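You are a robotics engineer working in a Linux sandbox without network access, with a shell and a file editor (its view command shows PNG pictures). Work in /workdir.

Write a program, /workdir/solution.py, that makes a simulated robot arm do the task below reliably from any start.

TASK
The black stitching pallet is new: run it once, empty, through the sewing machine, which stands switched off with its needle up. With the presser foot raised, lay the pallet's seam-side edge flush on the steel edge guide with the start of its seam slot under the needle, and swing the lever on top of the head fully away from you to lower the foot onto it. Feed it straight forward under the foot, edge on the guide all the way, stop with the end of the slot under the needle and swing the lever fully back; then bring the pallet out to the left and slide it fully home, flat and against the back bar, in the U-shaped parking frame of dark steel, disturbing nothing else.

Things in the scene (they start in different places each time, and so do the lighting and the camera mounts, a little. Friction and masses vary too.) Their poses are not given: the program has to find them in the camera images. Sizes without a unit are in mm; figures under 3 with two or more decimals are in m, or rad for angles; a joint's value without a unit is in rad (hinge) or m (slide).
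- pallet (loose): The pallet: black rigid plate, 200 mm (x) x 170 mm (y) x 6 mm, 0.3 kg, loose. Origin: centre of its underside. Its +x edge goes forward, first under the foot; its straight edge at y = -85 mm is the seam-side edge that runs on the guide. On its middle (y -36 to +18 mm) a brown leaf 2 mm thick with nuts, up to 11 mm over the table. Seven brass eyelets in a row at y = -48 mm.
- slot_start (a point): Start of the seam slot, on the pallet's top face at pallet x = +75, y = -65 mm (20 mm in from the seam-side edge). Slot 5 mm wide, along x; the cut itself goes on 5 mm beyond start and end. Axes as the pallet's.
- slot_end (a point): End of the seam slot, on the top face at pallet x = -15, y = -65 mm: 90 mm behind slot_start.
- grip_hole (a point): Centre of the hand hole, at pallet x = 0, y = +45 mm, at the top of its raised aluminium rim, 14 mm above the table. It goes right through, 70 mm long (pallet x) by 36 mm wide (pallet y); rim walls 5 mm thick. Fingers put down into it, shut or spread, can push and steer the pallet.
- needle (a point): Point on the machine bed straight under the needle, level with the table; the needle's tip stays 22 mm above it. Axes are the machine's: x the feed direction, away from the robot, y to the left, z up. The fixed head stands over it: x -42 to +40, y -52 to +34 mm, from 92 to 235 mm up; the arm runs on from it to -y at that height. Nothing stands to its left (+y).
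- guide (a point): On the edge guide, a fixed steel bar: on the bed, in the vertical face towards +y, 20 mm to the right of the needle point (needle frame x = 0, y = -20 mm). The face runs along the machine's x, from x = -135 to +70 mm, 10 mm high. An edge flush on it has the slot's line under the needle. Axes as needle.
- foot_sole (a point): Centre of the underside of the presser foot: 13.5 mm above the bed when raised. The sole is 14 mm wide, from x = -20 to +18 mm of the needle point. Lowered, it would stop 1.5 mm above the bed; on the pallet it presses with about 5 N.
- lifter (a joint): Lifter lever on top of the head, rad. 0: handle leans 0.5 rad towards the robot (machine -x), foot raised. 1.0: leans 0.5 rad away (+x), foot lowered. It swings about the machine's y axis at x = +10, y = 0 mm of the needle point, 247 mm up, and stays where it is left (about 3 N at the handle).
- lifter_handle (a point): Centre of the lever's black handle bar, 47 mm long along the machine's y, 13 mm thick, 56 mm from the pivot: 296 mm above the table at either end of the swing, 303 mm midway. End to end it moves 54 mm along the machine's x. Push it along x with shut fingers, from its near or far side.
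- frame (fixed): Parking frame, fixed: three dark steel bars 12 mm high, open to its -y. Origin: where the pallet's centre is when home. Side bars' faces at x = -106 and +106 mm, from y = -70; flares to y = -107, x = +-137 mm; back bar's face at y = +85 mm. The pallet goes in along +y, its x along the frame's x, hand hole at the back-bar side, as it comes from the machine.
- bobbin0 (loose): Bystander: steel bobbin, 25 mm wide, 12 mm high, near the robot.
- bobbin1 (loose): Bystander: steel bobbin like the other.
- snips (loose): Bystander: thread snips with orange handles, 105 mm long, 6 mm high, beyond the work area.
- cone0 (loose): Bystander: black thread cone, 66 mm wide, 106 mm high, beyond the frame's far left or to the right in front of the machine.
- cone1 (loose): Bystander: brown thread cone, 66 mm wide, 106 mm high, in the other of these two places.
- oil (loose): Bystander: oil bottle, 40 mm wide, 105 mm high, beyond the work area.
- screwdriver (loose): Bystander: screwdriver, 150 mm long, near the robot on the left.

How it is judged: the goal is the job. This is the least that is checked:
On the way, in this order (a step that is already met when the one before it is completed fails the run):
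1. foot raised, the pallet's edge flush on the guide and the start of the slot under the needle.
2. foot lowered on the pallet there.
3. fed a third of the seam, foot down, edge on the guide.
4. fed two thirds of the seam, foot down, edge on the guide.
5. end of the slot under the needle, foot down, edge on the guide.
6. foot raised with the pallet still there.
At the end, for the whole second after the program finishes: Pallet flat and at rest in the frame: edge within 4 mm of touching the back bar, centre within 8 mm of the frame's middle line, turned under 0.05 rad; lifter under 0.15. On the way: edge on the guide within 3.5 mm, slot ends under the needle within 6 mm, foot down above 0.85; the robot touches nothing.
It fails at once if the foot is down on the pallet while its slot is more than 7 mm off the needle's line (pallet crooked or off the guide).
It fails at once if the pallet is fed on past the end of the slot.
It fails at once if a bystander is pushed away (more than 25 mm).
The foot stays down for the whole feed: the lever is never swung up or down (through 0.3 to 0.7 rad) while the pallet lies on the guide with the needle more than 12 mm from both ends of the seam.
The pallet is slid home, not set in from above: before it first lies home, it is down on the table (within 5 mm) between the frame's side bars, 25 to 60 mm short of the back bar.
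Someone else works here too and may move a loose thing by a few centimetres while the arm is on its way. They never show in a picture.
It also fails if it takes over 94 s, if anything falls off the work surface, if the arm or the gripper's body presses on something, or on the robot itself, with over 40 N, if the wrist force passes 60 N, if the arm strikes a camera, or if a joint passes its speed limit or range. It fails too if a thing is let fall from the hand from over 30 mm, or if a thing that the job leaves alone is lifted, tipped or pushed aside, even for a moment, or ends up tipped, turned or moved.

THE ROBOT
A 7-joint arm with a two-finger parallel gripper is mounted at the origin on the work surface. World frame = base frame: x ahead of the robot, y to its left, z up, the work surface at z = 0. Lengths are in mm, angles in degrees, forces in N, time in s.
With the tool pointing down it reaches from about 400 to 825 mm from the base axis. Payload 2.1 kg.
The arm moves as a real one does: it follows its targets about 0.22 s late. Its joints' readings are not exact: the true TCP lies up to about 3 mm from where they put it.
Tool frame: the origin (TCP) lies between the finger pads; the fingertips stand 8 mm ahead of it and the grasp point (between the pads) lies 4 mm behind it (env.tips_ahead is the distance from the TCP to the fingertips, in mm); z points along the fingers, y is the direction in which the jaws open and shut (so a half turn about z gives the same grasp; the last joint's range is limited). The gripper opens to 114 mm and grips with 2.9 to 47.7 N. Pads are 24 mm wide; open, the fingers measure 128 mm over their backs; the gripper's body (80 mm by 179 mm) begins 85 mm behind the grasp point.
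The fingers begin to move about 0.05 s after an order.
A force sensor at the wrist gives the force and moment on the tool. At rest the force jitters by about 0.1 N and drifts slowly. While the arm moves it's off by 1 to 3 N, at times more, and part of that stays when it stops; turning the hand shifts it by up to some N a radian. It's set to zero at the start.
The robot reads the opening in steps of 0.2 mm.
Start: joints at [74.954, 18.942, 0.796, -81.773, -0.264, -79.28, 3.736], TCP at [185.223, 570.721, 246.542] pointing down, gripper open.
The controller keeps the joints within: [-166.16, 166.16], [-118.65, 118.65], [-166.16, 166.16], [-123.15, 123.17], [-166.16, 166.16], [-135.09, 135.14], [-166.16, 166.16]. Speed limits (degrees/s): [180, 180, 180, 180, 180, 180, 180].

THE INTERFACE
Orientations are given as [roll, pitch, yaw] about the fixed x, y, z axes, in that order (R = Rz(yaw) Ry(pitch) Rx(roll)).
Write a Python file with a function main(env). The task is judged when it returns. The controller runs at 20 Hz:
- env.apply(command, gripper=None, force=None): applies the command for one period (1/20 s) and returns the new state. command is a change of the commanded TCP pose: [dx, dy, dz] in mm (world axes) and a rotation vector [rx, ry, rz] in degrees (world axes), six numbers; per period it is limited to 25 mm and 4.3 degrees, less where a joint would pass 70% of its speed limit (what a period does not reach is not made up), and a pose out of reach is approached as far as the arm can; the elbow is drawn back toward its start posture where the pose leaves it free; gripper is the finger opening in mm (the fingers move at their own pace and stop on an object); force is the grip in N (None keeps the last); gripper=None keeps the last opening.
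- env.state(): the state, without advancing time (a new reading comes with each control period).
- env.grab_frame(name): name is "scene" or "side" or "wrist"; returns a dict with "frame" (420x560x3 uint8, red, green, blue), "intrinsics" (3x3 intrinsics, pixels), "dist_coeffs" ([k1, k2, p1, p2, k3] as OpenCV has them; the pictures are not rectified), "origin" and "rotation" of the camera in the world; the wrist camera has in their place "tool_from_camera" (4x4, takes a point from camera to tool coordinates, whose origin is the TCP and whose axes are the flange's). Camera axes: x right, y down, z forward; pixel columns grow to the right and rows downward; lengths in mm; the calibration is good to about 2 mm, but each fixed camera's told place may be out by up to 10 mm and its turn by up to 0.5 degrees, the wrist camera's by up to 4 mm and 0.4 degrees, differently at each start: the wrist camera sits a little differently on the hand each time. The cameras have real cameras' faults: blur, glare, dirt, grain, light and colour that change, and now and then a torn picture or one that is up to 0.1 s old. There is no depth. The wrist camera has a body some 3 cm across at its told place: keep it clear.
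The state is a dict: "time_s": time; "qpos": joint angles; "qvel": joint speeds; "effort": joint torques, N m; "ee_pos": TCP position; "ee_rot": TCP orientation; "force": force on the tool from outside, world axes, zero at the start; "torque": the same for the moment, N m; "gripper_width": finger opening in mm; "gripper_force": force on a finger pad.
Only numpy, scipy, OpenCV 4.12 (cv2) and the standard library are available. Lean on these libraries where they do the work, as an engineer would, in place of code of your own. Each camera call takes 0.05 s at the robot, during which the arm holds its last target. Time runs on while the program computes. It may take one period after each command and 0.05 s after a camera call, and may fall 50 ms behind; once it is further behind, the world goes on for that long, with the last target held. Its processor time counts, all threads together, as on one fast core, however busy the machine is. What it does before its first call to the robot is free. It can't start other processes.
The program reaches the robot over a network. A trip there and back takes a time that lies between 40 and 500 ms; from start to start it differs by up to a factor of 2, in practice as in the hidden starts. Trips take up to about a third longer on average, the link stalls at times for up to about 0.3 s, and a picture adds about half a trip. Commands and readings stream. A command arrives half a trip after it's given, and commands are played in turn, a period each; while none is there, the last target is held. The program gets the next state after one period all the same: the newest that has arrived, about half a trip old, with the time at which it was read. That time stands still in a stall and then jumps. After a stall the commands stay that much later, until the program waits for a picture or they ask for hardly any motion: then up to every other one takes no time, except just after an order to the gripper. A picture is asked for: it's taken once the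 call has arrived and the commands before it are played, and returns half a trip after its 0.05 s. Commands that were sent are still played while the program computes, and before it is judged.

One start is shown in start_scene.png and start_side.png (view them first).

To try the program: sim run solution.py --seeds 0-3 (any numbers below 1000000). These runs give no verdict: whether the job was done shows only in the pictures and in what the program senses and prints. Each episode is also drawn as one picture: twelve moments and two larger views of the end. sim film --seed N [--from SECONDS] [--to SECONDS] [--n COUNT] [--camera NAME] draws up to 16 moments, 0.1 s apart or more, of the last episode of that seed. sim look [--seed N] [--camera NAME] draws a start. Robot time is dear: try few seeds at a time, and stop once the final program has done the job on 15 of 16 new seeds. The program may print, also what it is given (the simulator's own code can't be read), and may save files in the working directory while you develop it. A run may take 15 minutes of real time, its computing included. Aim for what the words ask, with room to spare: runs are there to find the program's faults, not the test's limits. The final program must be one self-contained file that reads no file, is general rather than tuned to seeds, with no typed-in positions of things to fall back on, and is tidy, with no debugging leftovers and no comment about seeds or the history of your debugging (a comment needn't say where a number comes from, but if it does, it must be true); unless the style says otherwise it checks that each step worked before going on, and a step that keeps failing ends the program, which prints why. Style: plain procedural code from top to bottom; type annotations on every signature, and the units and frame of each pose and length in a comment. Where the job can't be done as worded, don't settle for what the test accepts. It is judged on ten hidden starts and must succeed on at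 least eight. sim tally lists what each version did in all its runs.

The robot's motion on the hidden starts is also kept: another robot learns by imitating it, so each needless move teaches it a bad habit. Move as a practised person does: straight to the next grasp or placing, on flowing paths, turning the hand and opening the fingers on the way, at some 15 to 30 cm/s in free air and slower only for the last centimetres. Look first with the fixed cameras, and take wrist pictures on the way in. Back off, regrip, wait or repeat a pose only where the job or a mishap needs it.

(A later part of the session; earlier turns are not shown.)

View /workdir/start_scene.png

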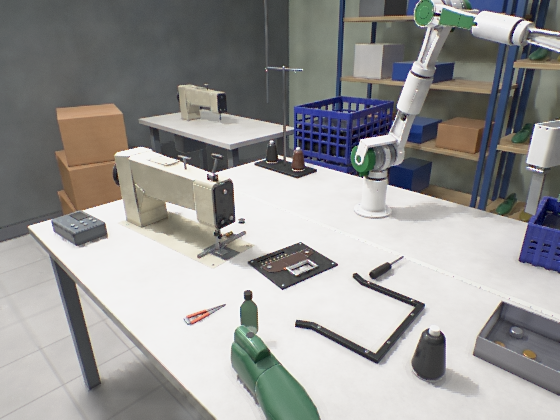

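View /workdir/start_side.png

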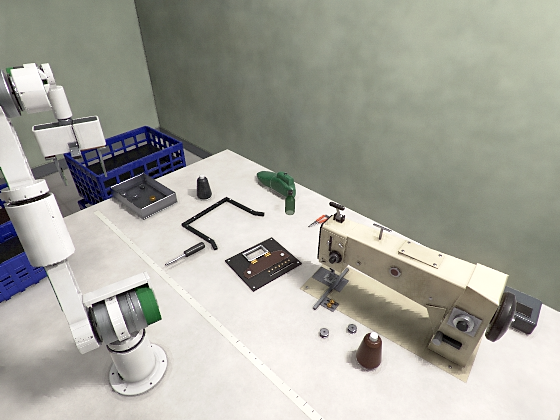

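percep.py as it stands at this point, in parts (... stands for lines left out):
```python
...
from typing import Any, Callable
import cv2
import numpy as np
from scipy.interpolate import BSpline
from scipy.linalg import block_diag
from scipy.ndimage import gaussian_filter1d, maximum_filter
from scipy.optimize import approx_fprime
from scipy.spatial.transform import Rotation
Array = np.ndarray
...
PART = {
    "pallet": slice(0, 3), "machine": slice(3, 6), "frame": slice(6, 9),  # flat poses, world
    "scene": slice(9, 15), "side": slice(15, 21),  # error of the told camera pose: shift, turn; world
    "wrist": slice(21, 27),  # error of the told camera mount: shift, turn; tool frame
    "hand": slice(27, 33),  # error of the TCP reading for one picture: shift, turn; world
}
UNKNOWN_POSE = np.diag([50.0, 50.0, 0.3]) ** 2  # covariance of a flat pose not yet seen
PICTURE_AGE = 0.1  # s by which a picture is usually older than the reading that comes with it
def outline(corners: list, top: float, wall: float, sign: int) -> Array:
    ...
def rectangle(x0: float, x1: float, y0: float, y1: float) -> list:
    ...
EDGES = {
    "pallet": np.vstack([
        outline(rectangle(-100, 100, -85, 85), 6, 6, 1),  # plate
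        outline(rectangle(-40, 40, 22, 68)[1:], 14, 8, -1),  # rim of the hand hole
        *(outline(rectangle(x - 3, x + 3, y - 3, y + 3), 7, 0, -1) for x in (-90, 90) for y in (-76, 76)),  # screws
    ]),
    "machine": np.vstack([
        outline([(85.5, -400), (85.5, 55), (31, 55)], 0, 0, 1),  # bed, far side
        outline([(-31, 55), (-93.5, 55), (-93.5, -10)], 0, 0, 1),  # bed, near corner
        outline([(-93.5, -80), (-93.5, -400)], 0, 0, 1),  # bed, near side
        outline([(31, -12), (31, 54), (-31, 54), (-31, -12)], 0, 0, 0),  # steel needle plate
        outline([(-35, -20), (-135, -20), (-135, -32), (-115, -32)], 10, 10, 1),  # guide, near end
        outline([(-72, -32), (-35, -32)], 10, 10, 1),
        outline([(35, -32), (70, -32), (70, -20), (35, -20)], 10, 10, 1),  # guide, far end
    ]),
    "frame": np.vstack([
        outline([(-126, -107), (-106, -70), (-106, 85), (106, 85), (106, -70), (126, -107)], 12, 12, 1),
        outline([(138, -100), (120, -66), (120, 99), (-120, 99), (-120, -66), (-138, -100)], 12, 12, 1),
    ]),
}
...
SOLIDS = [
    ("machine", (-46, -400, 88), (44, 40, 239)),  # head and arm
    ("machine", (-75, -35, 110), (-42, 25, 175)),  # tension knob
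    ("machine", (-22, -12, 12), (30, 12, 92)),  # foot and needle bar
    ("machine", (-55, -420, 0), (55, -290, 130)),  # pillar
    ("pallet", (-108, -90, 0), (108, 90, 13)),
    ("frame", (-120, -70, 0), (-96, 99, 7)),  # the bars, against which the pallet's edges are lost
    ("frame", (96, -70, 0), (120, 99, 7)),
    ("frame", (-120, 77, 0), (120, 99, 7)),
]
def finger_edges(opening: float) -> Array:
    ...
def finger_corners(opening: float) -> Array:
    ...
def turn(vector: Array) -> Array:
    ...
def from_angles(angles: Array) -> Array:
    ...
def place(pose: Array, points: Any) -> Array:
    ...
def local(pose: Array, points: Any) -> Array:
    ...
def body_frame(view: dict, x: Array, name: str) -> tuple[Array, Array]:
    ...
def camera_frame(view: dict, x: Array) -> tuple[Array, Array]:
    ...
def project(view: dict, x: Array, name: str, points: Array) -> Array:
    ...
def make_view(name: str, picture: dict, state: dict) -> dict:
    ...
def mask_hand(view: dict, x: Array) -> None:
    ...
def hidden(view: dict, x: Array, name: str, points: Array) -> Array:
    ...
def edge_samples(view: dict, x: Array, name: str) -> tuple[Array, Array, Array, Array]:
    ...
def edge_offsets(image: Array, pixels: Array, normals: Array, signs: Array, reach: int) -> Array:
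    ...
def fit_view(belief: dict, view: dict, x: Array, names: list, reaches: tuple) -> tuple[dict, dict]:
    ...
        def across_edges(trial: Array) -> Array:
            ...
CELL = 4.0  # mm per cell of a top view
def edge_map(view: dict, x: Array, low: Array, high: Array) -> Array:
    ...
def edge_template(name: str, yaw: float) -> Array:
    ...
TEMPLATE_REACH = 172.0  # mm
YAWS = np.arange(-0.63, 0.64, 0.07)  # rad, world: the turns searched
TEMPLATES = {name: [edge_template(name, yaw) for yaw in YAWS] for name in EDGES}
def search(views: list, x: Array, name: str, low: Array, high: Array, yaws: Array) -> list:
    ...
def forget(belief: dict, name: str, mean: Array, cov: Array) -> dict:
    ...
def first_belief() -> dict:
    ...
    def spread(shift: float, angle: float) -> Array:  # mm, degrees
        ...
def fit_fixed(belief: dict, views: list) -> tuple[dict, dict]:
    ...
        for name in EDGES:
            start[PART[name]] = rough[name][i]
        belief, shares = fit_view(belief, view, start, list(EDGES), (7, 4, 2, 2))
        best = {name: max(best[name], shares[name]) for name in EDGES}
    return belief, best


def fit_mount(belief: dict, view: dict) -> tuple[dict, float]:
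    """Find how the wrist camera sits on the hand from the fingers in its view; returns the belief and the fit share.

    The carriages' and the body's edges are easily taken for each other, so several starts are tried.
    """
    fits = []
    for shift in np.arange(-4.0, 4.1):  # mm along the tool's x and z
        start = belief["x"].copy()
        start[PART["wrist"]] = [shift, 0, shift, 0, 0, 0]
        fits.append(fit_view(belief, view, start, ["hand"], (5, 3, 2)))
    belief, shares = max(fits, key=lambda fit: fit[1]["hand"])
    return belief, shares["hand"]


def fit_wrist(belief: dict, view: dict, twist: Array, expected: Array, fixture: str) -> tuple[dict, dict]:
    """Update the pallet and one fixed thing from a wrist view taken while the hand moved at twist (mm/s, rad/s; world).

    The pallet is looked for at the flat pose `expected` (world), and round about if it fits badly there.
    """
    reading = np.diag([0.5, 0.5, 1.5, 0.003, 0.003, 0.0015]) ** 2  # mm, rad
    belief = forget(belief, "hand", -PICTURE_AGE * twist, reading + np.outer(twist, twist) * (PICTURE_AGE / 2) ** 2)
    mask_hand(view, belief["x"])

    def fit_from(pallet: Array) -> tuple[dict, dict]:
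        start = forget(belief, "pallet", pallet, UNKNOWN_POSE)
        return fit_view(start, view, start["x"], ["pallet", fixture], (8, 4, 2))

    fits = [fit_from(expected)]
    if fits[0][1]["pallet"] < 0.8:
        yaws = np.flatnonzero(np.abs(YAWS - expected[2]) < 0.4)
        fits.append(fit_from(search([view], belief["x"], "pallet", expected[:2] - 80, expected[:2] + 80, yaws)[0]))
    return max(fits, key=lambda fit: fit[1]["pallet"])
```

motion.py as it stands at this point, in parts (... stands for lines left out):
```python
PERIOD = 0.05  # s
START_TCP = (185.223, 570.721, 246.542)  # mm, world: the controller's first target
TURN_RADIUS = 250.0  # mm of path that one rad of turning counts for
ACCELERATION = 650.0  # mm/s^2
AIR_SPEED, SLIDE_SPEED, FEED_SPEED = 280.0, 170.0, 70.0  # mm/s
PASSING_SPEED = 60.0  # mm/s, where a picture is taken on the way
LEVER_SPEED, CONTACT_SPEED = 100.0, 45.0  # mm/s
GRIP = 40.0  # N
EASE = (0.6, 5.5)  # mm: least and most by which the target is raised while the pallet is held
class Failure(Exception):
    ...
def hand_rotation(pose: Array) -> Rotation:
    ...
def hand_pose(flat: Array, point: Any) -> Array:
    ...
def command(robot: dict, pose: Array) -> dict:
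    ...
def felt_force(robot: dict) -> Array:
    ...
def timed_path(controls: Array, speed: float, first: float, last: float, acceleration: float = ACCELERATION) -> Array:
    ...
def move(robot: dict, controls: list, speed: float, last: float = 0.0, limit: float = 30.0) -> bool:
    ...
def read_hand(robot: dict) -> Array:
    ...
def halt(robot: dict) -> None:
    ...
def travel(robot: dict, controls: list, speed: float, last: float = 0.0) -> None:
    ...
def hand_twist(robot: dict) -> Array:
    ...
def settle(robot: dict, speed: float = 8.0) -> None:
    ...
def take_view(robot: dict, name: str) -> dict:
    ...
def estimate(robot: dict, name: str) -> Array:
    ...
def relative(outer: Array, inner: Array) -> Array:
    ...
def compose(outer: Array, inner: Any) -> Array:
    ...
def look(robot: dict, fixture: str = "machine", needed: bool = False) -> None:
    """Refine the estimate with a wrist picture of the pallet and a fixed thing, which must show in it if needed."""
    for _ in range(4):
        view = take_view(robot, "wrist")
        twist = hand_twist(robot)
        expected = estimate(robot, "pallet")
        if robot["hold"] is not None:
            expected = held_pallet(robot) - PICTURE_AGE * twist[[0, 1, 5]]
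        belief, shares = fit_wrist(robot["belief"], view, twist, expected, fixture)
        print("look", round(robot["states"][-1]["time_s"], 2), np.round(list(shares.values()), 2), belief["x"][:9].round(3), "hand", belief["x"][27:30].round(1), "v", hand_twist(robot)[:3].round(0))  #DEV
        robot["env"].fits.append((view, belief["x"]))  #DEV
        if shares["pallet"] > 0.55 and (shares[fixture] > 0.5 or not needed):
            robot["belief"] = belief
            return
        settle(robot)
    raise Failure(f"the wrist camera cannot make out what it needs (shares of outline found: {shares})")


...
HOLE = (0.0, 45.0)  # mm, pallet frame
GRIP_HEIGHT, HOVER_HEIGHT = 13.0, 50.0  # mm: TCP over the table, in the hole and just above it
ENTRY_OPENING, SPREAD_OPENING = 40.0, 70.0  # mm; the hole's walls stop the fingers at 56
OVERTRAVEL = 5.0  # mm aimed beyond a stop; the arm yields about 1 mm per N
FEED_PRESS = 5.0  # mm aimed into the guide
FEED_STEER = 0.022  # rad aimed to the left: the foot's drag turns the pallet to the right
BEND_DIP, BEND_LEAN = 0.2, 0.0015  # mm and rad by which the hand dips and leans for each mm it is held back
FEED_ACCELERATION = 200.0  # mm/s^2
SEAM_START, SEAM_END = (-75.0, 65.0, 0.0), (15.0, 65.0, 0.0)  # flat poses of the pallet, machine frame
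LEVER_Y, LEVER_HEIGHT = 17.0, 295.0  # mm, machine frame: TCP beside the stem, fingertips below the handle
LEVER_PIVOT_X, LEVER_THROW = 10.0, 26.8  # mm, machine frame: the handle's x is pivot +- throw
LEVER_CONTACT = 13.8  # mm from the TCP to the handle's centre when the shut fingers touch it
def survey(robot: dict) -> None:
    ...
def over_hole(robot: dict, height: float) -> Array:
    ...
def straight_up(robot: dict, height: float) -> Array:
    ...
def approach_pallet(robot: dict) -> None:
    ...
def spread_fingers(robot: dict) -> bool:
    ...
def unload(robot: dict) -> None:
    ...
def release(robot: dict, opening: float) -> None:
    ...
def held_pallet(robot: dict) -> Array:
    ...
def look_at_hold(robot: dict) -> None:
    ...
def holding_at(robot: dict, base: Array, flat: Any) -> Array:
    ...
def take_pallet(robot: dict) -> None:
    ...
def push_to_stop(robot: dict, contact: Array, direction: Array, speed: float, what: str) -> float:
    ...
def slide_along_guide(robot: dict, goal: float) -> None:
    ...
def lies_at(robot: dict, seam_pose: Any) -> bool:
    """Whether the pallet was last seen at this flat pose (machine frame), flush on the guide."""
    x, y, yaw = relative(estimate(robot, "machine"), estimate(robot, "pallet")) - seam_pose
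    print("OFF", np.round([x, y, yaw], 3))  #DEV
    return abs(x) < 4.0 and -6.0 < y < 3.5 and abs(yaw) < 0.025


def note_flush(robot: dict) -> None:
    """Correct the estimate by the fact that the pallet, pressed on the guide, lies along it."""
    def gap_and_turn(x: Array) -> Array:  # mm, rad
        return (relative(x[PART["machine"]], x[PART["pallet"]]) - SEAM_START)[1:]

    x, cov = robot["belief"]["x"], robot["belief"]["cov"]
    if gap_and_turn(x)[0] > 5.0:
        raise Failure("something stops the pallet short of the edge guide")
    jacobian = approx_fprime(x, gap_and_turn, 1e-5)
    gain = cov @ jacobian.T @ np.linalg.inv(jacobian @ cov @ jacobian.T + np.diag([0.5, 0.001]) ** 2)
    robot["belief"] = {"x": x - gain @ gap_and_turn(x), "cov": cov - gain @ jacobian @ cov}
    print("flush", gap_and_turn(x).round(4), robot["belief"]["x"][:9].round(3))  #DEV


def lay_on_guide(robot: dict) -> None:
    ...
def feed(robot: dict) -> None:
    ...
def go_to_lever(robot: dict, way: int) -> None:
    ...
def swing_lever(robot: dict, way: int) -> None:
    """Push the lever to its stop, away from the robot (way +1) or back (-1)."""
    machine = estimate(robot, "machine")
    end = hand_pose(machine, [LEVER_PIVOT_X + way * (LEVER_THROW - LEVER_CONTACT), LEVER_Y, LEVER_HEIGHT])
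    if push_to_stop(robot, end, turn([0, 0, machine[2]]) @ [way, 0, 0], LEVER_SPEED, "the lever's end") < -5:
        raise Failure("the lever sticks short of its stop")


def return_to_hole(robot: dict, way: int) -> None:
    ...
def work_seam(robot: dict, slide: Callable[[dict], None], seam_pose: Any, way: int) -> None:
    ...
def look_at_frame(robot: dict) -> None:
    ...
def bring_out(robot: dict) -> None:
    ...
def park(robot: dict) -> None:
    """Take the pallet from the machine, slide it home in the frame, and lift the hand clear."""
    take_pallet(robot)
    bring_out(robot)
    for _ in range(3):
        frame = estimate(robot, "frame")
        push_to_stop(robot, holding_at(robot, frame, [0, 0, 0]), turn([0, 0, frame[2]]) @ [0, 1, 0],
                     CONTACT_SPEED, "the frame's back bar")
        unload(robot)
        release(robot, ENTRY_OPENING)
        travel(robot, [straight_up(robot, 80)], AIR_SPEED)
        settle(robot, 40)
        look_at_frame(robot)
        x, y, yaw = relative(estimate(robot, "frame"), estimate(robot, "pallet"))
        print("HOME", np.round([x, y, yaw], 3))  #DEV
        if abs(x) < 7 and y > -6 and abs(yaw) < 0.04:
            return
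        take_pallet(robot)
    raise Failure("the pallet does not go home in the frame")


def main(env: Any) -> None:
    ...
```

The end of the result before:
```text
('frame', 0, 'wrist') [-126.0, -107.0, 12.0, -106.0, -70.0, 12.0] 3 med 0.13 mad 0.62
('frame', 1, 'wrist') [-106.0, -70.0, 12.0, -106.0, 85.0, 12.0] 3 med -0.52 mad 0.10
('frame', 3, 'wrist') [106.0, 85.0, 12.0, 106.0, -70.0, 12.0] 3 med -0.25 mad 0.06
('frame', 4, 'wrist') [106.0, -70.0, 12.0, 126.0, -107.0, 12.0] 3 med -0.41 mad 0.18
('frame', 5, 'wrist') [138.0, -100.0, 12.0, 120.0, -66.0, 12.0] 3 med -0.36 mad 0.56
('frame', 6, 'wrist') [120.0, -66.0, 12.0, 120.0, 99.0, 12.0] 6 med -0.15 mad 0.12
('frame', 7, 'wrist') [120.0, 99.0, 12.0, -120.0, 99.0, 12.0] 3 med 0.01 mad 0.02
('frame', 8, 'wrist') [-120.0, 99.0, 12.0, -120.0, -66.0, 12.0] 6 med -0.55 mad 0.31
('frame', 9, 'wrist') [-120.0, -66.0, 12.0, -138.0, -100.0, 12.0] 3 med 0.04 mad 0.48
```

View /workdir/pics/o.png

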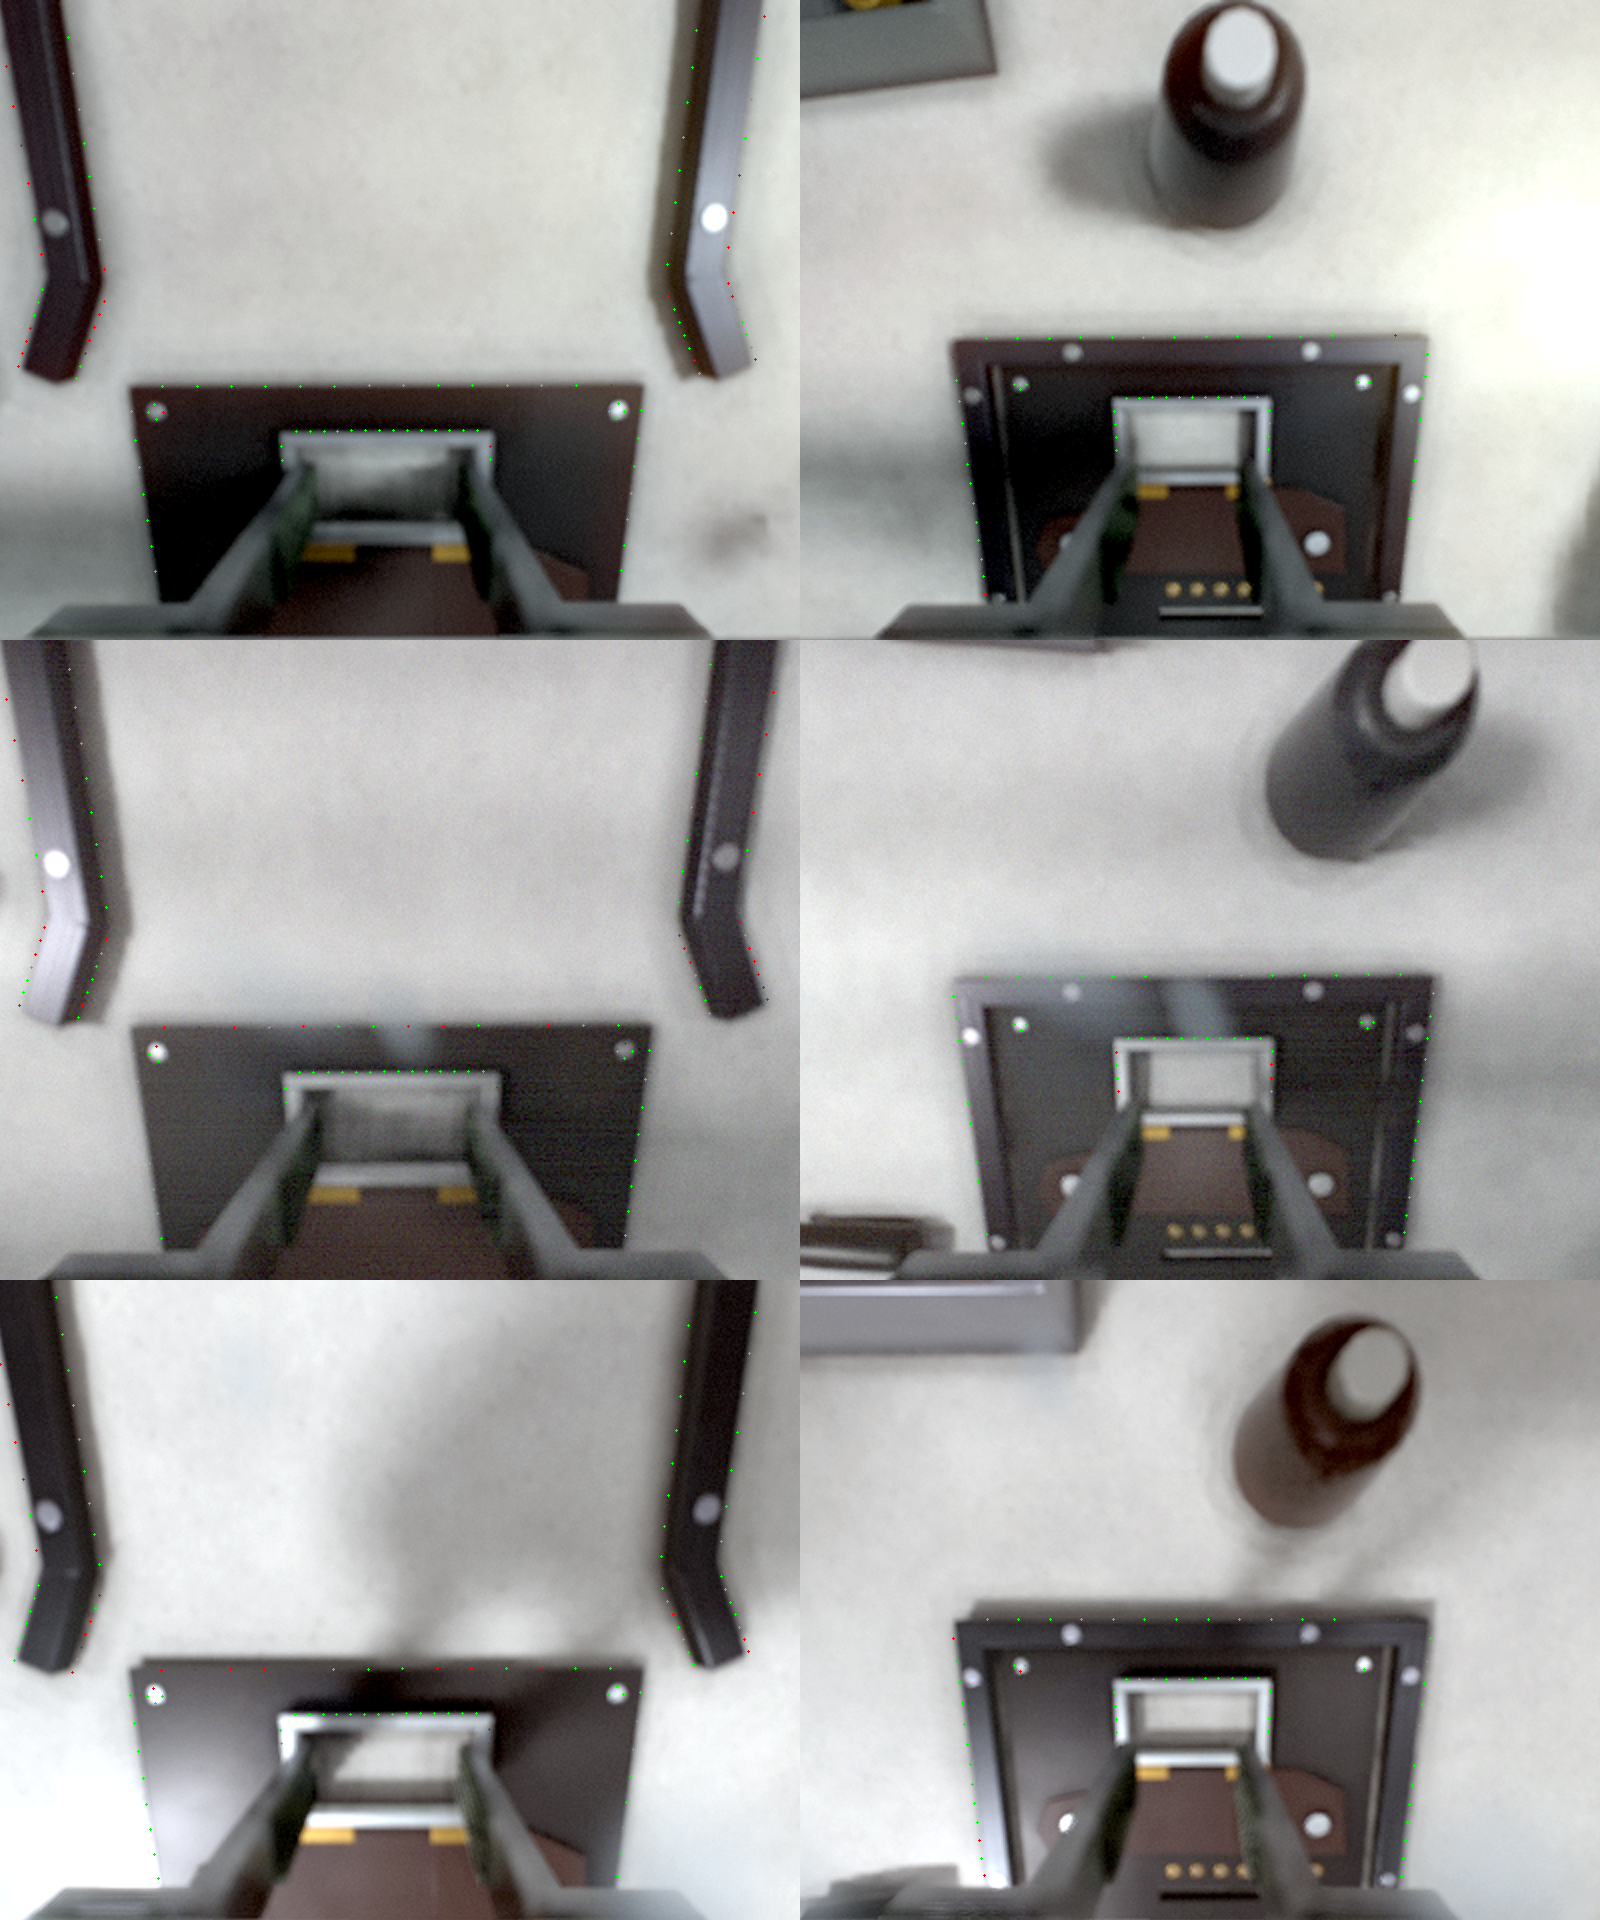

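```bash
cd /workdir; python3 - <<'E'
def rep(a,b):
    global s
    assert s.count(a)==1,a
    s=s.replace(a,b)
s=open('percep.py').read()
rep('''    belief, shares = max(fits, key=lambda fit: fit[1]["hand"])
    return belief, shares["hand"]''','''    belief, shares = best_fit(fits, "hand")
    return belief, shares["hand"]''')
rep('''max(fits, key=lambda fit: fit[1]["pallet"])''','''best_fit(fits, "pallet")''')
rep('''def fit_mount(''','''def best_fit(fits: list, name: str) -> tuple[dict, dict]:
    """Of several results of fit_view, the one in which most of the body `name` fits."""
    return fits[int(np.argmax([shares[name] for _, shares in fits]))]


def fit_mount(''')
open('percep.py','w').write(s)
s=open('motion.py').read()
rep("shares[fixture] > 0.5","shares[fixture] > 0.35")
rep("gap_and_turn(x)[0] > 5.0","gap_and_turn(x)[0] > 10.0")
rep('''    print("OFF", np.round([x, y, yaw], 3))  #DEV
''','''    print(f"Pallet at the needle: {x:+.1f} mm along the seam, {y:+.1f} mm across it, turned {yaw:+.3f} rad.")
''')
rep('''        print("HOME", np.round([x, y, yaw], 3))  #DEV
''','''        print(f"Pallet in the frame: {x:+.1f} mm off the middle, {y:+.1f} mm along, turned {yaw:+.3f} rad.")
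''')
rep('''    if push_to_stop(robot, end, turn([0, 0, machine[2]]) @ [way, 0, 0], LEVER_SPEED, "the lever's end") < -5:
        raise Failure("the lever sticks short of its stop")
''','''    reached = push_to_stop(robot, end, turn([0, 0, machine[2]]) @ [way, 0, 0], LEVER_SPEED, "the lever's end")
    print(f"Lever swung {'away' if way > 0 else 'back'}: stop felt {reached:+.1f} mm from where it should be.")
    if reached < -6.0:
        raise Failure("the lever sticks short of its stop")
''')
open('motion.py','w').write(s)
E
cat percep.py motion.py | grep -v '#DEV' > solution.py; cat solution.py; awk 'length>120' solution.py | wc -l
```

```text
"""Run the stitching pallet once through the sewing machine and park it.

Lengths are in mm, angles in rad, forces in N and times in s unless a comment says otherwise.
A "flat pose" is [x, y, yaw] on the table; the world frame is the robot's base frame.
"""
from typing import Any, Callable

import cv2
import numpy as np
from scipy.interpolate import BSpline
from scipy.linalg import block_diag
from scipy.ndimage import gaussian_filter1d, maximum_filter
from scipy.optimize import approx_fprime
from scipy.spatial.transform import Rotation

Array = np.ndarray
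cv2.setNumThreads(1)

# ---------------------------------------------------------------- shapes

# The estimate is one vector with a covariance. Its parts:
PART = {
    "pallet": slice(0, 3), "machine": slice(3, 6), "frame": slice(6, 9),  # flat poses, world
    "scene": slice(9, 15), "side": slice(15, 21),  # error of the told camera pose: shift, turn; world
    "wrist": slice(21, 27),  # error of the told camera mount: shift, turn; tool frame
    "hand": slice(27, 33),  # error of the TCP reading for one picture: shift, turn; world
}
UNKNOWN_POSE = np.diag([50.0, 50.0, 0.3]) ** 2  # covariance of a flat pose not yet seen
PICTURE_AGE = 0.1  # s by which a picture is usually older than the reading that comes with it


def outline(corners: list, top: float, wall: float, sign: int) -> Array:
    """Edges along corners (x, y in mm, the body on their left) at height top (mm).

    wall (mm) is the height of the side face under them. sign is +1 if the outside is brighter,
    -1 if darker, 0 if either. A row is: start (3), end (3), outward direction (3), wall, sign.
    """
    rows = []
    for (x0, y0), (x1, y1) in zip(corners, corners[1:]):
        outward = np.array([y1 - y0, x0 - x1, 0.0]) / np.hypot(x1 - x0, y1 - y0)
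        rows.append([x0, y0, top, x1, y1, top, *outward, wall, sign])
    return np.array(rows)


def rectangle(x0: float, x1: float, y0: float, y1: float) -> list:
    """Closed anticlockwise corner list of a rectangle (mm, in the frame of its thing)."""
    return [(x0, y0), (x1, y0), (x1, y1), (x0, y1), (x0, y0)]


# Edges of each thing in its own frame, mm. Sizes the task does not give were measured in pictures.
EDGES = {
    "pallet": np.vstack([
        outline(rectangle(-100, 100, -85, 85), 6, 6, 1),  # plate
        outline(rectangle(-40, 40, 22, 68)[1:], 14, 8, -1),  # rim of the hand hole
        *(outline(rectangle(x - 3, x + 3, y - 3, y + 3), 7, 0, -1) for x in (-90, 90) for y in (-76, 76)),  # screws
    ]),
    "machine": np.vstack([
        outline([(85.5, -400), (85.5, 55), (31, 55)], 0, 0, 1),  # bed, far side
        outline([(-31, 55), (-93.5, 55), (-93.5, -10)], 0, 0, 1),  # bed, near corner
        outline([(-93.5, -80), (-93.5, -400)], 0, 0, 1),  # bed, near side
        outline([(31, -12), (31, 54), (-31, 54), (-31, -12)], 0, 0, 0),  # steel needle plate
        outline([(-35, -20), (-135, -20), (-135, -32), (-115, -32)], 10, 10, 1),  # guide, near end
        outline([(-72, -32), (-35, -32)], 10, 10, 1),
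        outline([(35, -32), (70, -32), (70, -20), (35, -20)], 10, 10, 1),  # guide, far end
    ]),
    "frame": np.vstack([
        outline([(-126, -107), (-106, -70), (-106, 85), (106, 85), (106, -70), (126, -107)], 12, 12, 1),
        outline([(138, -100), (120, -66), (120, 99), (-120, 99), (-120, -66), (-138, -100)], 12, 12, 1),
    ]),
}
# Boxes that hide edges: lowest and highest corner, mm, in the frame of the thing named.
SOLIDS = [
    ("machine", (-46, -400, 88), (44, 40, 239)),  # head and arm
    ("machine", (-75, -35, 110), (-42, 25, 175)),  # tension knob
    ("machine", (-22, -12, 12), (30, 12, 92)),  # foot and needle bar
    ("machine", (-55, -420, 0), (55, -290, 130)),  # pillar
    ("pallet", (-108, -90, 0), (108, 90, 13)),
    ("frame", (-120, -70, 0), (-96, 99, 7)),  # the bars, against which the pallet's edges are lost
    ("frame", (96, -70, 0), (120, 99, 7)),
    ("frame", (-120, 77, 0), (120, 99, 7)),
]


def finger_edges(opening: float) -> Array:
    """Edges of the two fingers as the wrist camera sees them (mm, tool frame), rows as in outline."""
    y = opening / 2
    one = np.array([
        [-12, y, 8, 10, y, 8, 0, -1, 0, 0, 1],  # tip of the pad
        [-12, y, 6, -12, y, -48, 0, -1, 0, 0, 1],  # side of the pad
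        [11.5, y + 7.2, 4, 11.5, y + 10.3, -68, 0, 1, 0, 0, 0],  # back of the finger
        [22.3, y + 3, -98.5, 22.3, y + 24, -98.5, 1, 0, 0, 0, 0],  # carriage
        [26.1, 0, -111.8, 26.1, y / 5, -111.8, 1, 0, 0, 0, 0],  # gripper's body
    ])
    return np.vstack([one, one * [1, -1, 1, 1, -1, 1, 1, -1, 1, 1, 1]])


def finger_corners(opening: float) -> Array:
    """Corners of a hull round the finger on the tool's +y side (mm, tool frame)."""
    y = opening / 2
    return np.array([[x, y + dy, z] for x in (-14, 14) for dy, z in ((-2, 10), (10, 10), (-2, -80), (14, -80))])


# ---------------------------------------------------------------- geometry

def turn(vector: Array) -> Array:
    """Rotation matrix of a rotation vector (rad)."""
    return cv2.Rodrigues(np.asarray(vector, float))[0]


def from_angles(angles: Array) -> Array:
    """Rotation matrix of the interface's [roll, pitch, yaw] (degrees)."""
    return Rotation.from_euler("xyz", angles, degrees=True).as_matrix()


def place(pose: Array, points: Any) -> Array:
    """Points (mm) given in the frame with flat pose `pose`, in the world frame."""
    return np.asarray(points, float) @ turn([0, 0, pose[2]]).T + [pose[0], pose[1], 0]


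def local(pose: Array, points: Any) -> Array:
    """World points (mm) in the frame with flat pose `pose`."""
    return (np.asarray(points, float) - [pose[0], pose[1], 0]) @ turn([0, 0, pose[2]])


def body_frame(view: dict, x: Array, name: str) -> tuple[Array, Array]:
    """Rotation and origin (mm, world) of a thing or the hand, by the estimate x."""
    part = x[PART[name]]
    if name == "hand":
        return turn(part[3:]) @ view["tool_rotation"], view["tcp"] + part[:3]
    return turn([0, 0, part[2]]), np.array([part[0], part[1], 0.0])


def camera_frame(view: dict, x: Array) -> tuple[Array, Array]:
    """Rotation and origin (mm, world) of the view's camera, by the estimate x."""
    error = x[PART[view["name"]]]
    rotation, origin = turn(error[3:]) @ view["rotation"], view["origin"] + error[:3]
    if view["name"] != "wrist":
        return rotation, origin
    tool_rotation, tcp = body_frame(view, x, "hand")
    return tool_rotation @ rotation, tool_rotation @ origin + tcp


def project(view: dict, x: Array, name: str, points: Array) -> Array:
    """Pixels of points (mm) given in the frame of the body `name`."""
    rotation, origin = body_frame(view, x, name)
    camera_rotation, camera_origin = camera_frame(view, x)
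    rays = (points @ rotation.T + (origin - camera_origin)) @ (camera_rotation @ view["intrinsics"].T)
    return rays[:, :2] / np.maximum(rays[:, 2:], 1.0)


# ---------------------------------------------------------------- seeing

def make_view(name: str, picture: dict, state: dict) -> dict:
    """A rectified picture with its told camera pose (mm; world, or tool frame for the wrist)."""
    intrinsics = np.array(picture["intrinsics"], float)
    image = np.asarray(picture["frame"])
    if np.any(picture["dist_coeffs"]):
        image = cv2.undistort(image, intrinsics, np.array(picture["dist_coeffs"], float))
    image = image.astype(np.float32)
    image /= np.median(image[:300:4, ::4].reshape(-1, 3), axis=0) + 1.0
    view = {"name": name, "image": image, "intrinsics": intrinsics, "clear": np.ones(image.shape[:2], np.uint8)}
    if name != "wrist":
        view.update(rotation=from_angles(picture["rotation"]), origin=np.array(picture["origin"], float))
        return view
    mount = np.array(picture["tool_from_camera"], float)
    view.update(rotation=mount[:3, :3], origin=mount[:3, 3], opening=state["gripper_width"],
                tool_rotation=from_angles(state["ee_rot"]), tcp=np.array(state["ee_pos"], float))
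    return view


def mask_hand(view: dict, x: Array) -> None:
    """Mark the pixels of a wrist view that the fingers and the gripper's body cover."""
    for side in (1, -1):
        corners = project(view, x, "hand", finger_corners(view["opening"]) * [1, side, 1])
        cv2.fillConvexPoly(view["clear"], cv2.convexHull(corners.astype(np.int32)), 0)
        carriage = project(view, x, "hand", np.array([[23.5, side * (view["opening"] / 2 + d), -98] for d in (0, 36)]))
        cv2.rectangle(view["clear"], carriage[0].astype(int), (int(carriage[1, 0]), 419), 0, -1)
    body = project(view, x, "hand", np.array([[27.5, 0, -111.5]]))
    view["clear"][int(body[0, 1]):] = 0


def hidden(view: dict, x: Array, name: str, points: Array) -> Array:
    """Which points (mm, frame of `name`) lie behind the machine or another thing."""
    world = place(x[PART[name]], points)
    eye = camera_frame(view, x)[1]
    blocked = np.zeros(len(points), bool)
    for owner, low, high in SOLIDS:
        if owner == name != "machine":
            continue
        start = local(x[PART[owner]], world)
        ray = local(x[PART[owner]], eye) - start + 1e-9
        a, b = (low - start) / ray, (high - start) / ray
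        blocked |= np.maximum(np.minimum(a, b).max(axis=1), 0) <= np.minimum(np.maximum(a, b).min(axis=1), 1)
    return blocked


def edge_samples(view: dict, x: Array, name: str) -> tuple[Array, Array, Array, Array]:
    """Visible points on a body's outline (mm, its frame), their pixels, outward pixel normals and signs."""
    edges = finger_edges(view["opening"]) if name == "hand" else EDGES[name].copy()
    if name != "hand":
        # Where the camera sees a side face, the outline is that face's lower edge.
        eye = local(x[PART[name]], camera_frame(view, x)[1])
        facing = np.sum((eye - edges[:, :3]) * edges[:, 6:9], axis=1) > 0
        edges[:, [2, 5]] -= (facing * edges[:, 9])[:, None]
    span = project(view, x, name, edges[:, 3:6]) - project(view, x, name, edges[:, :3])
    counts = np.minimum(np.round(np.linalg.norm(span, axis=1) / 7), 14).astype(int)
    share = np.concatenate([(np.arange(n) + 0.75) / (n + 0.5) for n in counts])[:, None]
    edges = np.repeat(edges, counts, axis=0)
    points = edges[:, :3] + share * (edges[:, 3:6] - edges[:, :3])
    pixels = project(view, x, name, points)
    along = project(view, x, name, points + 0.01 * (edges[:, 3:6] - edges[:, :3])) - pixels
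    normals = along[:, ::-1] * [1, -1] / (np.linalg.norm(along, axis=1, keepdims=True) + 1e-9)
    outward = project(view, x, name, points + edges[:, 6:9]) - pixels
    normals *= np.sign(np.sum(normals * outward, axis=1, keepdims=True))
    height, width = view["clear"].shape
    keep = np.all((pixels > 5) & (pixels < [width - 6, height - 6]), axis=1)
    if name != "hand":
        columns, rows = np.clip(pixels, 0, [width - 1, height - 1]).astype(int).T
        keep &= (view["clear"][rows, columns] > 0) & ~hidden(view, x, name, points)
    return points[keep], pixels[keep], normals[keep], edges[keep, 10]


def edge_offsets(image: Array, pixels: Array, normals: Array, signs: Array, reach: int) -> Array:
    """Distance (pixels) along each normal to the picture's edge within reach; NaN where there is none."""
    steps = np.arange(-reach - 3, reach + 3.1, 0.5)
    across = np.arange(-2, 3)[:, None, None, None] * (normals[:, ::-1] * [1, -1])[None, :, None]
    grid = (pixels[:, None] + steps[:, None] * normals[:, None] + across).astype(np.float32)
    strips = cv2.remap(image, grid.reshape(-1, len(steps), 2), None, cv2.INTER_LINEAR, borderMode=cv2.BORDER_REPLICATE)
    profile = strips.reshape(5, len(pixels), len(steps), 3).mean(axis=0)
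    slope = 2 * gaussian_filter1d(profile, 1.5, axis=1, order=1)
    strength = np.where(signs[:, None] == 0, np.linalg.norm(slope, axis=2) / 3 ** 0.5, signs[:, None] * slope.mean(axis=2))
    left, middle, right = strength[:, 5:-7], strength[:, 6:-6], strength[:, 7:-5]
    steps = steps[6:-6]
    peaks = np.where((middle > left) & (middle >= right), middle, 0) * np.exp(-0.5 * (steps / reach) ** 2)
    at = np.arange(len(pixels)), peaks.argmax(axis=1)
    fraction = 0.5 * (right[at] - left[at]) / np.maximum(2 * middle[at] - left[at] - right[at], 1e-6)
    return np.where(peaks[at] > 0.012, steps[at[1]] + 0.5 * fraction, np.nan)


def fit_view(belief: dict, view: dict, x: Array, names: list, reaches: tuple) -> tuple[dict, dict]:
    """Update the belief from the edges of the bodies `names`, starting the search at the estimate x.

    Returns the new belief and, for each body, the share of its visible outline that fits the picture.
    """
    prior = np.linalg.inv(belief["cov"])
    for reach in reaches:
        samples = [edge_samples(view, x, name) for name in names]
        _, pixels, normals, signs = (np.concatenate(part) for part in zip(*samples))
        if not len(pixels):
            return belief, dict.fromkeys(names, 0.0)
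        offsets = edge_offsets(view["image"], pixels, normals, signs, reach)
        found = np.isfinite(offsets)
        offsets = np.where(found, offsets, 0.0)

        def across_edges(trial: Array) -> Array:
            moved = np.concatenate([project(view, trial, n, s[0]) for n, s in zip(names, samples)])
            return np.sum(moved * normals, axis=1)

        jacobian = approx_fprime(x, across_edges, 1e-5).reshape(len(pixels), -1)
        misfit = offsets
        for scale in np.geomspace(reach, 0.7, 6):  # reweighted least squares, Cauchy loss; pixels
            weights = found / (1 + (misfit / scale) ** 2) / 0.8 ** 2
            information = prior + jacobian.T @ (weights[:, None] * jacobian)
            step = np.linalg.solve(information, jacobian.T @ (weights * offsets) + prior @ (belief["x"] - x))
            misfit = offsets - jacobian @ step
        x = x + step
    fits = np.split(found & (np.abs(misfit) < 1.0), np.cumsum([len(s[0]) for s in samples])[:-1])
    shares = {name: int(fit.sum()) / max(len(fit), 10) for name, fit in zip(names, fits)}
    return {"x": x, "cov": np.linalg.inv(information)}, shares


CELL = 4.0  # mm per cell of a top view


def edge_map(view: dict, x: Array, low: Array, high: Array) -> Array:
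    """Top view of the table from corner low to high (x, y; mm, world) as doubled-angle edge directions."""
    rotation, origin = camera_frame(view, x)
    fine = CELL / 2
    to_world = np.array([[fine, 0, low[0] - fine / 2 - origin[0]], [0, fine, low[1] - fine / 2 - origin[1]], [0, 0, 4 - origin[2]]])
    size = 2 * ((high - low) // CELL).astype(int)
    warp = (view["intrinsics"] @ rotation.T @ to_world, tuple(size))
    flags = cv2.INTER_LINEAR | cv2.WARP_INVERSE_MAP
    top = cv2.warpPerspective(view["image"], *warp, flags=flags, borderMode=cv2.BORDER_REPLICATE)
    top = cv2.GaussianBlur(cv2.resize(top, tuple(size // 2), interpolation=cv2.INTER_AREA), (0, 0), 0.7)
    clear = cv2.erode(cv2.warpPerspective(view["clear"], *warp, flags=flags)[::2, ::2], None)
    gx, gy = cv2.Sobel(top, -1, 1, 0) / 8, cv2.Sobel(top, -1, 0, 1) / 8
< truncated lines 287-555 >
... shares["pallet"] > 0.55 and (shares[fixture] > 0.35 or not needed):
            robot["belief"] = belief
            return
        settle(robot)
    raise Failure(f"the wrist camera cannot make out what it needs (shares of outline found: {shares})")


# ---------------------------------------------------------------- the job

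HOLE = (0.0, 45.0)  # mm, pallet frame
GRIP_HEIGHT, HOVER_HEIGHT = 13.0, 50.0  # mm: TCP over the table, in the hole and just above it
ENTRY_OPENING, SPREAD_OPENING = 40.0, 70.0  # mm; the hole's walls stop the fingers at 56
OVERTRAVEL = 5.0  # mm aimed beyond a stop; the arm yields about 1 mm per N
FEED_PRESS = 5.0  # mm aimed into the guide
FEED_STEER = 0.022  # rad aimed to the left: the foot's drag turns the pallet to the right
BEND_DIP, BEND_LEAN = 0.2, 0.0015  # mm and rad by which the hand dips and leans for each mm it is held back
FEED_ACCELERATION = 200.0  # mm/s^2
SEAM_START, SEAM_END = (-75.0, 65.0, 0.0), (15.0, 65.0, 0.0)  # flat poses of the pallet, machine frame
LEVER_Y, LEVER_HEIGHT = 17.0, 295.0  # mm, machine frame: TCP beside the stem, fingertips below the handle
LEVER_PIVOT_X, LEVER_THROW = 10.0, 26.8  # mm, machine frame: the handle's x is pivot +- throw
LEVER_CONTACT = 13.8  # mm from the TCP to the handle's centre when the shut fingers touch it


def survey(robot: dict) -> None:
    """Find the things with the fixed cameras, and the wrist camera's true mount from the fingers."""
    for _ in range(3):
        views = [take_view(robot, name) for name in ("scene", "side", "wrist")]
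        belief, shares = fit_fixed(first_belief(), views[:2])
        belief, shares["hand"] = fit_mount(belief, views[2])
        if min(shares.values()) > 0.6:
            robot["belief"] = belief
            return
    raise Failure(f"the cameras cannot make out the scene (shares of outline found: {shares})")


def over_hole(robot: dict, height: float) -> Array:
    """Hand pose over the pallet's hand hole with the TCP at this height (mm)."""
    return hand_pose(estimate(robot, "pallet"), [*HOLE, height])


def straight_up(robot: dict, height: float) -> Array:
    """Hand pose over the present target with the TCP at this height (mm)."""
    return np.r_[robot["target"][:2], height, robot["target"][3:]]


def approach_pallet(robot: dict) -> None:
    """Come in over the pallet, the hand leaning so that the camera sees pallet and machine together."""
    machine = estimate(robot, "machine")
    x, y, _ = local(machine, over_hole(robot, 0)[:3])
    lean = np.array([0, 0, 0, 0, np.radians(18)])
    x = (x - 30) / 2  # mm, machine frame: half way to the bed's middle, so that the bed shows between the fingers
    travel(robot, [hand_pose(machine, [x, y + 60, 250]) + lean, hand_pose(machine, [x, y, 155]) + lean],
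           AIR_SPEED, PASSING_SPEED)
    look(robot, needed=True)
    robot["opening"] = ENTRY_OPENING
    travel(robot, [over_hole(robot, 110), over_hole(robot, HOVER_HEIGHT)], AIR_SPEED, PASSING_SPEED)


def spread_fingers(robot: dict) -> bool:
    """Spread the fingers; returns whether the hand hole's walls stopped them."""
    robot["opening"] = SPREAD_OPENING
    for _ in range(30):
        state = command(robot, robot["target"])
        if state["gripper_force"] > GRIP / 2 or state["gripper_width"] > SPREAD_OPENING - 2:
            break
    return 52 < state["gripper_width"] < 60


def unload(robot: dict) -> None:
    """Let the arm relax where it is, so that it does not spring and shift the pallet when it lets go."""
    halt(robot)
    for _ in range(5):
        command(robot, robot["target"])


def release(robot: dict, opening: float) -> None:
    """Close the fingers to this opening (mm), waiting only until they are off the hole's walls."""
    if robot["hold"] is not None:
        robot["belief"] = forget(robot["belief"], "pallet", held_pallet(robot), UNKNOWN_POSE)
    robot.update(hold=None, opening=opening)
    for _ in range(30):
        if command(robot, robot["target"])["gripper_width"] < 54:
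            return
    raise Failure("the fingers do not close")


def held_pallet(robot: dict) -> Array:
    """Flat pose (world) of the pallet in the hand, by the latest reading."""
    return compose(read_hand(robot)[[0, 1, 3]], relative(robot["hold"], np.zeros(3)))


def look_at_hold(robot: dict) -> None:
    """Measure how the hand holds the pallet: robot["hold"] is its flat pose in the pallet's frame."""
    look(robot)
    robot["hold"] = relative(estimate(robot, "pallet"), read_hand(robot)[[0, 1, 3]])


def holding_at(robot: dict, base: Array, flat: Any) -> Array:
    """Hand pose that puts the held pallet at the flat pose `flat` in the frame of the flat pose `base`."""
    return hand_pose(compose(compose(base, flat), robot["hold"]), [0, 0, robot["hold_height"]])


def take_pallet(robot: dict) -> None:
    """From just above the hand hole, put the fingers in and spread them."""
    for _ in range(3):
        look(robot)
        if np.linalg.norm(over_hole(robot, 0)[:2] - robot["target"][:2]) > 9:  # the pallet has been moved
            travel(robot, [over_hole(robot, HOVER_HEIGHT - 5)], AIR_SPEED)
            settle(robot, 40)
            look(robot)
        if move(robot, [over_hole(robot, 38), over_hole(robot, 30), over_hole(robot, GRIP_HEIGHT)], 120, limit=8):
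            settle(robot, 35)
            robot["free_force"] = felt_force(robot)
            if read_hand(robot)[2] < GRIP_HEIGHT + 4 and spread_fingers(robot):
                robot.update(hold=np.array([*HOLE, 0.0]), hold_height=read_hand(robot)[2])
                command(robot, straight_up(robot, robot["hold_height"]))
                look_at_hold(robot)
                return
        halt(robot)
        release(robot, ENTRY_OPENING)
        travel(robot, [straight_up(robot, HOVER_HEIGHT + 20)], AIR_SPEED)
        settle(robot, 40)
    raise Failure("the fingers do not get hold of the pallet's hand hole")


def push_to_stop(robot: dict, contact: Array, direction: Array, speed: float, what: str) -> float:
    """Push along direction (world) until a stop expected at the hand pose `contact` holds the hand back.

    Returns how far (mm) beyond `contact` the hand has got.
    """
    for beyond in OVERTRAVEL + 3.0 * np.arange(5):
        travel(robot, [contact + np.r_[beyond * direction, 0, 0]], speed)
        settle(robot)
        reached = (read_hand(robot) - contact)[:3] @ direction
        if beyond - reached > 2.0:
            return reached
    raise Failure(f"no stop is felt where {what} should be")


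def slide_along_guide(robot: dict, goal: float) -> None:
    """Make up what friction has kept the held pallet short of x = goal (mm, machine frame)."""
    machine = estimate(robot, "machine")
    for _ in range(5):
        x, _, yaw = relative(machine, held_pallet(robot))
        if abs(goal - x) < 2.0:
            return
        travel(robot, [robot["target"] + np.r_[turn([0, 0, machine[2]]) @ [goal - x, 0, 0], 0, 0]], FEED_SPEED)
        settle(robot)


def lies_at(robot: dict, seam_pose: Any) -> bool:
    """Whether the pallet was last seen at this flat pose (machine frame), flush on the guide."""
    x, y, yaw = relative(estimate(robot, "machine"), estimate(robot, "pallet")) - seam_pose
    print(f"Pallet at the needle: {x:+.1f} mm along the seam, {y:+.1f} mm across it, turned {yaw:+.3f} rad.")
    return abs(x) < 4.0 and -6.0 < y < 3.5 and abs(yaw) < 0.025


def note_flush(robot: dict) -> None:
    """Correct the estimate by the fact that the pallet, pressed on the guide, lies along it."""
    def gap_and_turn(x: Array) -> Array:  # mm, rad
        return (relative(x[PART["machine"]], x[PART["pallet"]]) - SEAM_START)[1:]

    x, cov = robot["belief"]["x"], robot["belief"]["cov"]
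    if gap_and_turn(x)[0] > 10.0:
        raise Failure("something stops the pallet short of the edge guide")
    jacobian = approx_fprime(x, gap_and_turn, 1e-5)
    gain = cov @ jacobian.T @ np.linalg.inv(jacobian @ cov @ jacobian.T + np.diag([0.5, 0.001]) ** 2)
    robot["belief"] = {"x": x - gain @ gap_and_turn(x), "cov": cov - gain @ jacobian @ cov}


def lay_on_guide(robot: dict) -> None:
    """Slide the held pallet sideways on to the guide, with the start of the slot under the needle."""
    machine = estimate(robot, "machine")
    x, y, _ = SEAM_START
    gap = max(relative(machine, held_pallet(robot))[1] - y, 15.0)
    travel(robot, [holding_at(robot, machine, [x, y + min(gap, 50), 0]), holding_at(robot, machine, [x, y + 15, 0]),
                   holding_at(robot, machine, [x, y + 8, 0])], SLIDE_SPEED, CONTACT_SPEED)
    push_to_stop(robot, holding_at(robot, machine, SEAM_START), turn([0, 0, machine[2]]) @ [0, -1, 0],
                 CONTACT_SPEED, "the edge guide")
    look_at_hold(robot)
    note_flush(robot)
    unload(robot)
    slide_along_guide(robot, x)


def feed(robot: dict) -> None:
    """Feed the held pallet forward, pressed lightly on the guide, until the end of the slot is under the needle."""
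    machine = estimate(robot, "machine")
    x, y, _ = relative(machine, held_pallet(robot))
    goal = SEAM_END[0]
    controls = [holding_at(robot, machine, [along, y - FEED_PRESS, 0]) + [0, 0, 0, FEED_STEER, 0]
                for along in (x + (goal - x) / 15, x + (goal - x) / 5, goal)]
    forward, left, _ = turn([0, 0, machine[2]]).T
    start = robot["target"]
    lead = 0.0  # mm aimed ahead: the foot's drag bends the arm back
    for pose in timed_path(np.array([robot["target"], *controls]), FEED_SPEED, 0.0, 0.0, FEED_ACCELERATION):
        drag = (robot["free_force"] - felt_force(robot)) @ forward
        if drag > 32:
            halt(robot)
            raise Failure("the pallet jams under the foot")
        lead += 0.12 * (np.clip(3 + 0.75 * drag, 0, 14) - lead)
        bend = np.clip((pose - start)[:3] @ forward + lead, 0, max(lead, 8))  # mm by which the arm now gives
        robot["lean"] = -BEND_LEAN * bend * left
        command(robot, pose + np.r_[lead * forward[:2], BEND_DIP * bend, 0, 0])
    settle(robot)
    look_at_hold(robot)
    slide_along_guide(robot, goal)
    unload(robot)


def go_to_lever(robot: dict, way: int) -> None:
    """Leave the pallet and bring the shut fingers up behind the lever, to push it away (way +1) or back (-1).

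    Looks down at the pallet from there.
    """
    machine = estimate(robot, "machine")
    release(robot, 0.0)
    x = LEVER_PIVOT_X - way * (LEVER_THROW + LEVER_CONTACT + 12)
    travel(robot, [straight_up(robot, 110), hand_pose(machine, [x, 105, LEVER_HEIGHT]),
                   hand_pose(machine, [x, LEVER_Y, LEVER_HEIGHT])], AIR_SPEED)
    settle(robot, 40)
    look(robot)


def swing_lever(robot: dict, way: int) -> None:
    """Push the lever to its stop, away from the robot (way +1) or back (-1)."""
    machine = estimate(robot, "machine")
    end = hand_pose(machine, [LEVER_PIVOT_X + way * (LEVER_THROW - LEVER_CONTACT), LEVER_Y, LEVER_HEIGHT])
    reached = push_to_stop(robot, end, turn([0, 0, machine[2]]) @ [way, 0, 0], LEVER_SPEED, "the lever's end")
    print(f"Lever swung {'away' if way > 0 else 'back'}: stop felt {reached:+.1f} mm from where it should be.")
    if reached < -6.0:
        raise Failure("the lever sticks short of its stop")


def return_to_hole(robot: dict, way: int) -> None:
    """Back away from the lever (way +1: from its near side, -1: far) and come down to just above the hand hole."""
    machine = estimate(robot, "machine")
    x = local(machine, read_hand(robot)[:3])[0] - 12 * way
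    travel(robot, [hand_pose(machine, [x, LEVER_Y + 15, LEVER_HEIGHT]), over_hole(robot, 290), over_hole(robot, 170)],
           AIR_SPEED, AIR_SPEED)
    robot["opening"] = ENTRY_OPENING
    travel(robot, [over_hole(robot, HOVER_HEIGHT)], AIR_SPEED, PASSING_SPEED)


def work_seam(robot: dict, slide: Callable[[dict], None], seam_pose: Any, way: int) -> None:
    """Take the pallet, slide it to seam_pose (machine frame), swing the lever and come back over the hand hole."""
    for _ in range(3):
        take_pallet(robot)
        slide(robot)
        go_to_lever(robot, way)
        in_place = lies_at(robot, seam_pose)
        if in_place:
            swing_lever(robot, way)
        return_to_hole(robot, way)
        if in_place:
            return
    raise Failure("the pallet does not stay flush on the guide with the slot's end under the needle")


def look_at_frame(robot: dict) -> None:
    """Measure the frame afresh from close by."""
    robot["belief"] = forget(robot["belief"], "frame", estimate(robot, "frame"), np.diag([5.0, 3.0, 0.005]) ** 2)
    look(robot, "frame", needed=True)


def bring_out(robot: dict) -> None:
    """Draw the held pallet out to the left and back from the things beyond, and slide it into the frame."""
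    machine, frame = estimate(robot, "machine"), estimate(robot, "frame")
    x, y, _ = relative(machine, held_pallet(robot))
    travel(robot, [holding_at(robot, machine, [x - 50, y + 40, 0]), holding_at(robot, frame, [0, -235, 0]),
                   holding_at(robot, frame, [0, -170, 0])], SLIDE_SPEED, PASSING_SPEED)
    look_at_frame(robot)
    frame = estimate(robot, "frame")
    travel(robot, [holding_at(robot, frame, [0, along, 0]) for along in (-155, -140, -10)], SLIDE_SPEED, CONTACT_SPEED)


def park(robot: dict) -> None:
    """Take the pallet from the machine, slide it home in the frame, and lift the hand clear."""
    take_pallet(robot)
    bring_out(robot)
    for _ in range(3):
        frame = estimate(robot, "frame")
        push_to_stop(robot, holding_at(robot, frame, [0, 0, 0]), turn([0, 0, frame[2]]) @ [0, 1, 0],
                     CONTACT_SPEED, "the frame's back bar")
        unload(robot)
        release(robot, ENTRY_OPENING)
        travel(robot, [straight_up(robot, 80)], AIR_SPEED)
        settle(robot, 40)
        look_at_frame(robot)
        x, y, yaw = relative(estimate(robot, "frame"), estimate(robot, "pallet"))
        print(f"Pallet in the frame: {x:+.1f} mm off the middle, {y:+.1f} mm along, turned {yaw:+.3f} rad.")
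        if abs(x) < 7 and y > -6 and abs(yaw) < 0.04:
            return
        take_pallet(robot)
    raise Failure("the pallet does not go home in the frame")


def main(env: Any) -> None:
    """Do the job; prints why if it has to stop."""
    state = env.state()
    start = np.array([*START_TCP, np.radians(state["ee_rot"][2] - 90), 0.0])  # hand pose
    robot = {"env": env, "states": [state], "target": start, "speed": 0.0, "opening": None, "hold": None,
             "lean": np.zeros(3), "ease": 0.0, "sent_position": start[:3], "sent_rotation": hand_rotation(start)}
    try:
        survey(robot)
        approach_pallet(robot)
        work_seam(robot, lay_on_guide, SEAM_START, 1)
        work_seam(robot, feed, SEAM_END, -1)
        park(robot)
    except Failure as failure:
        print(f"Stopped: {failure}.")
    else:
        print("The pallet has been run through the machine and is parked.")
2
```

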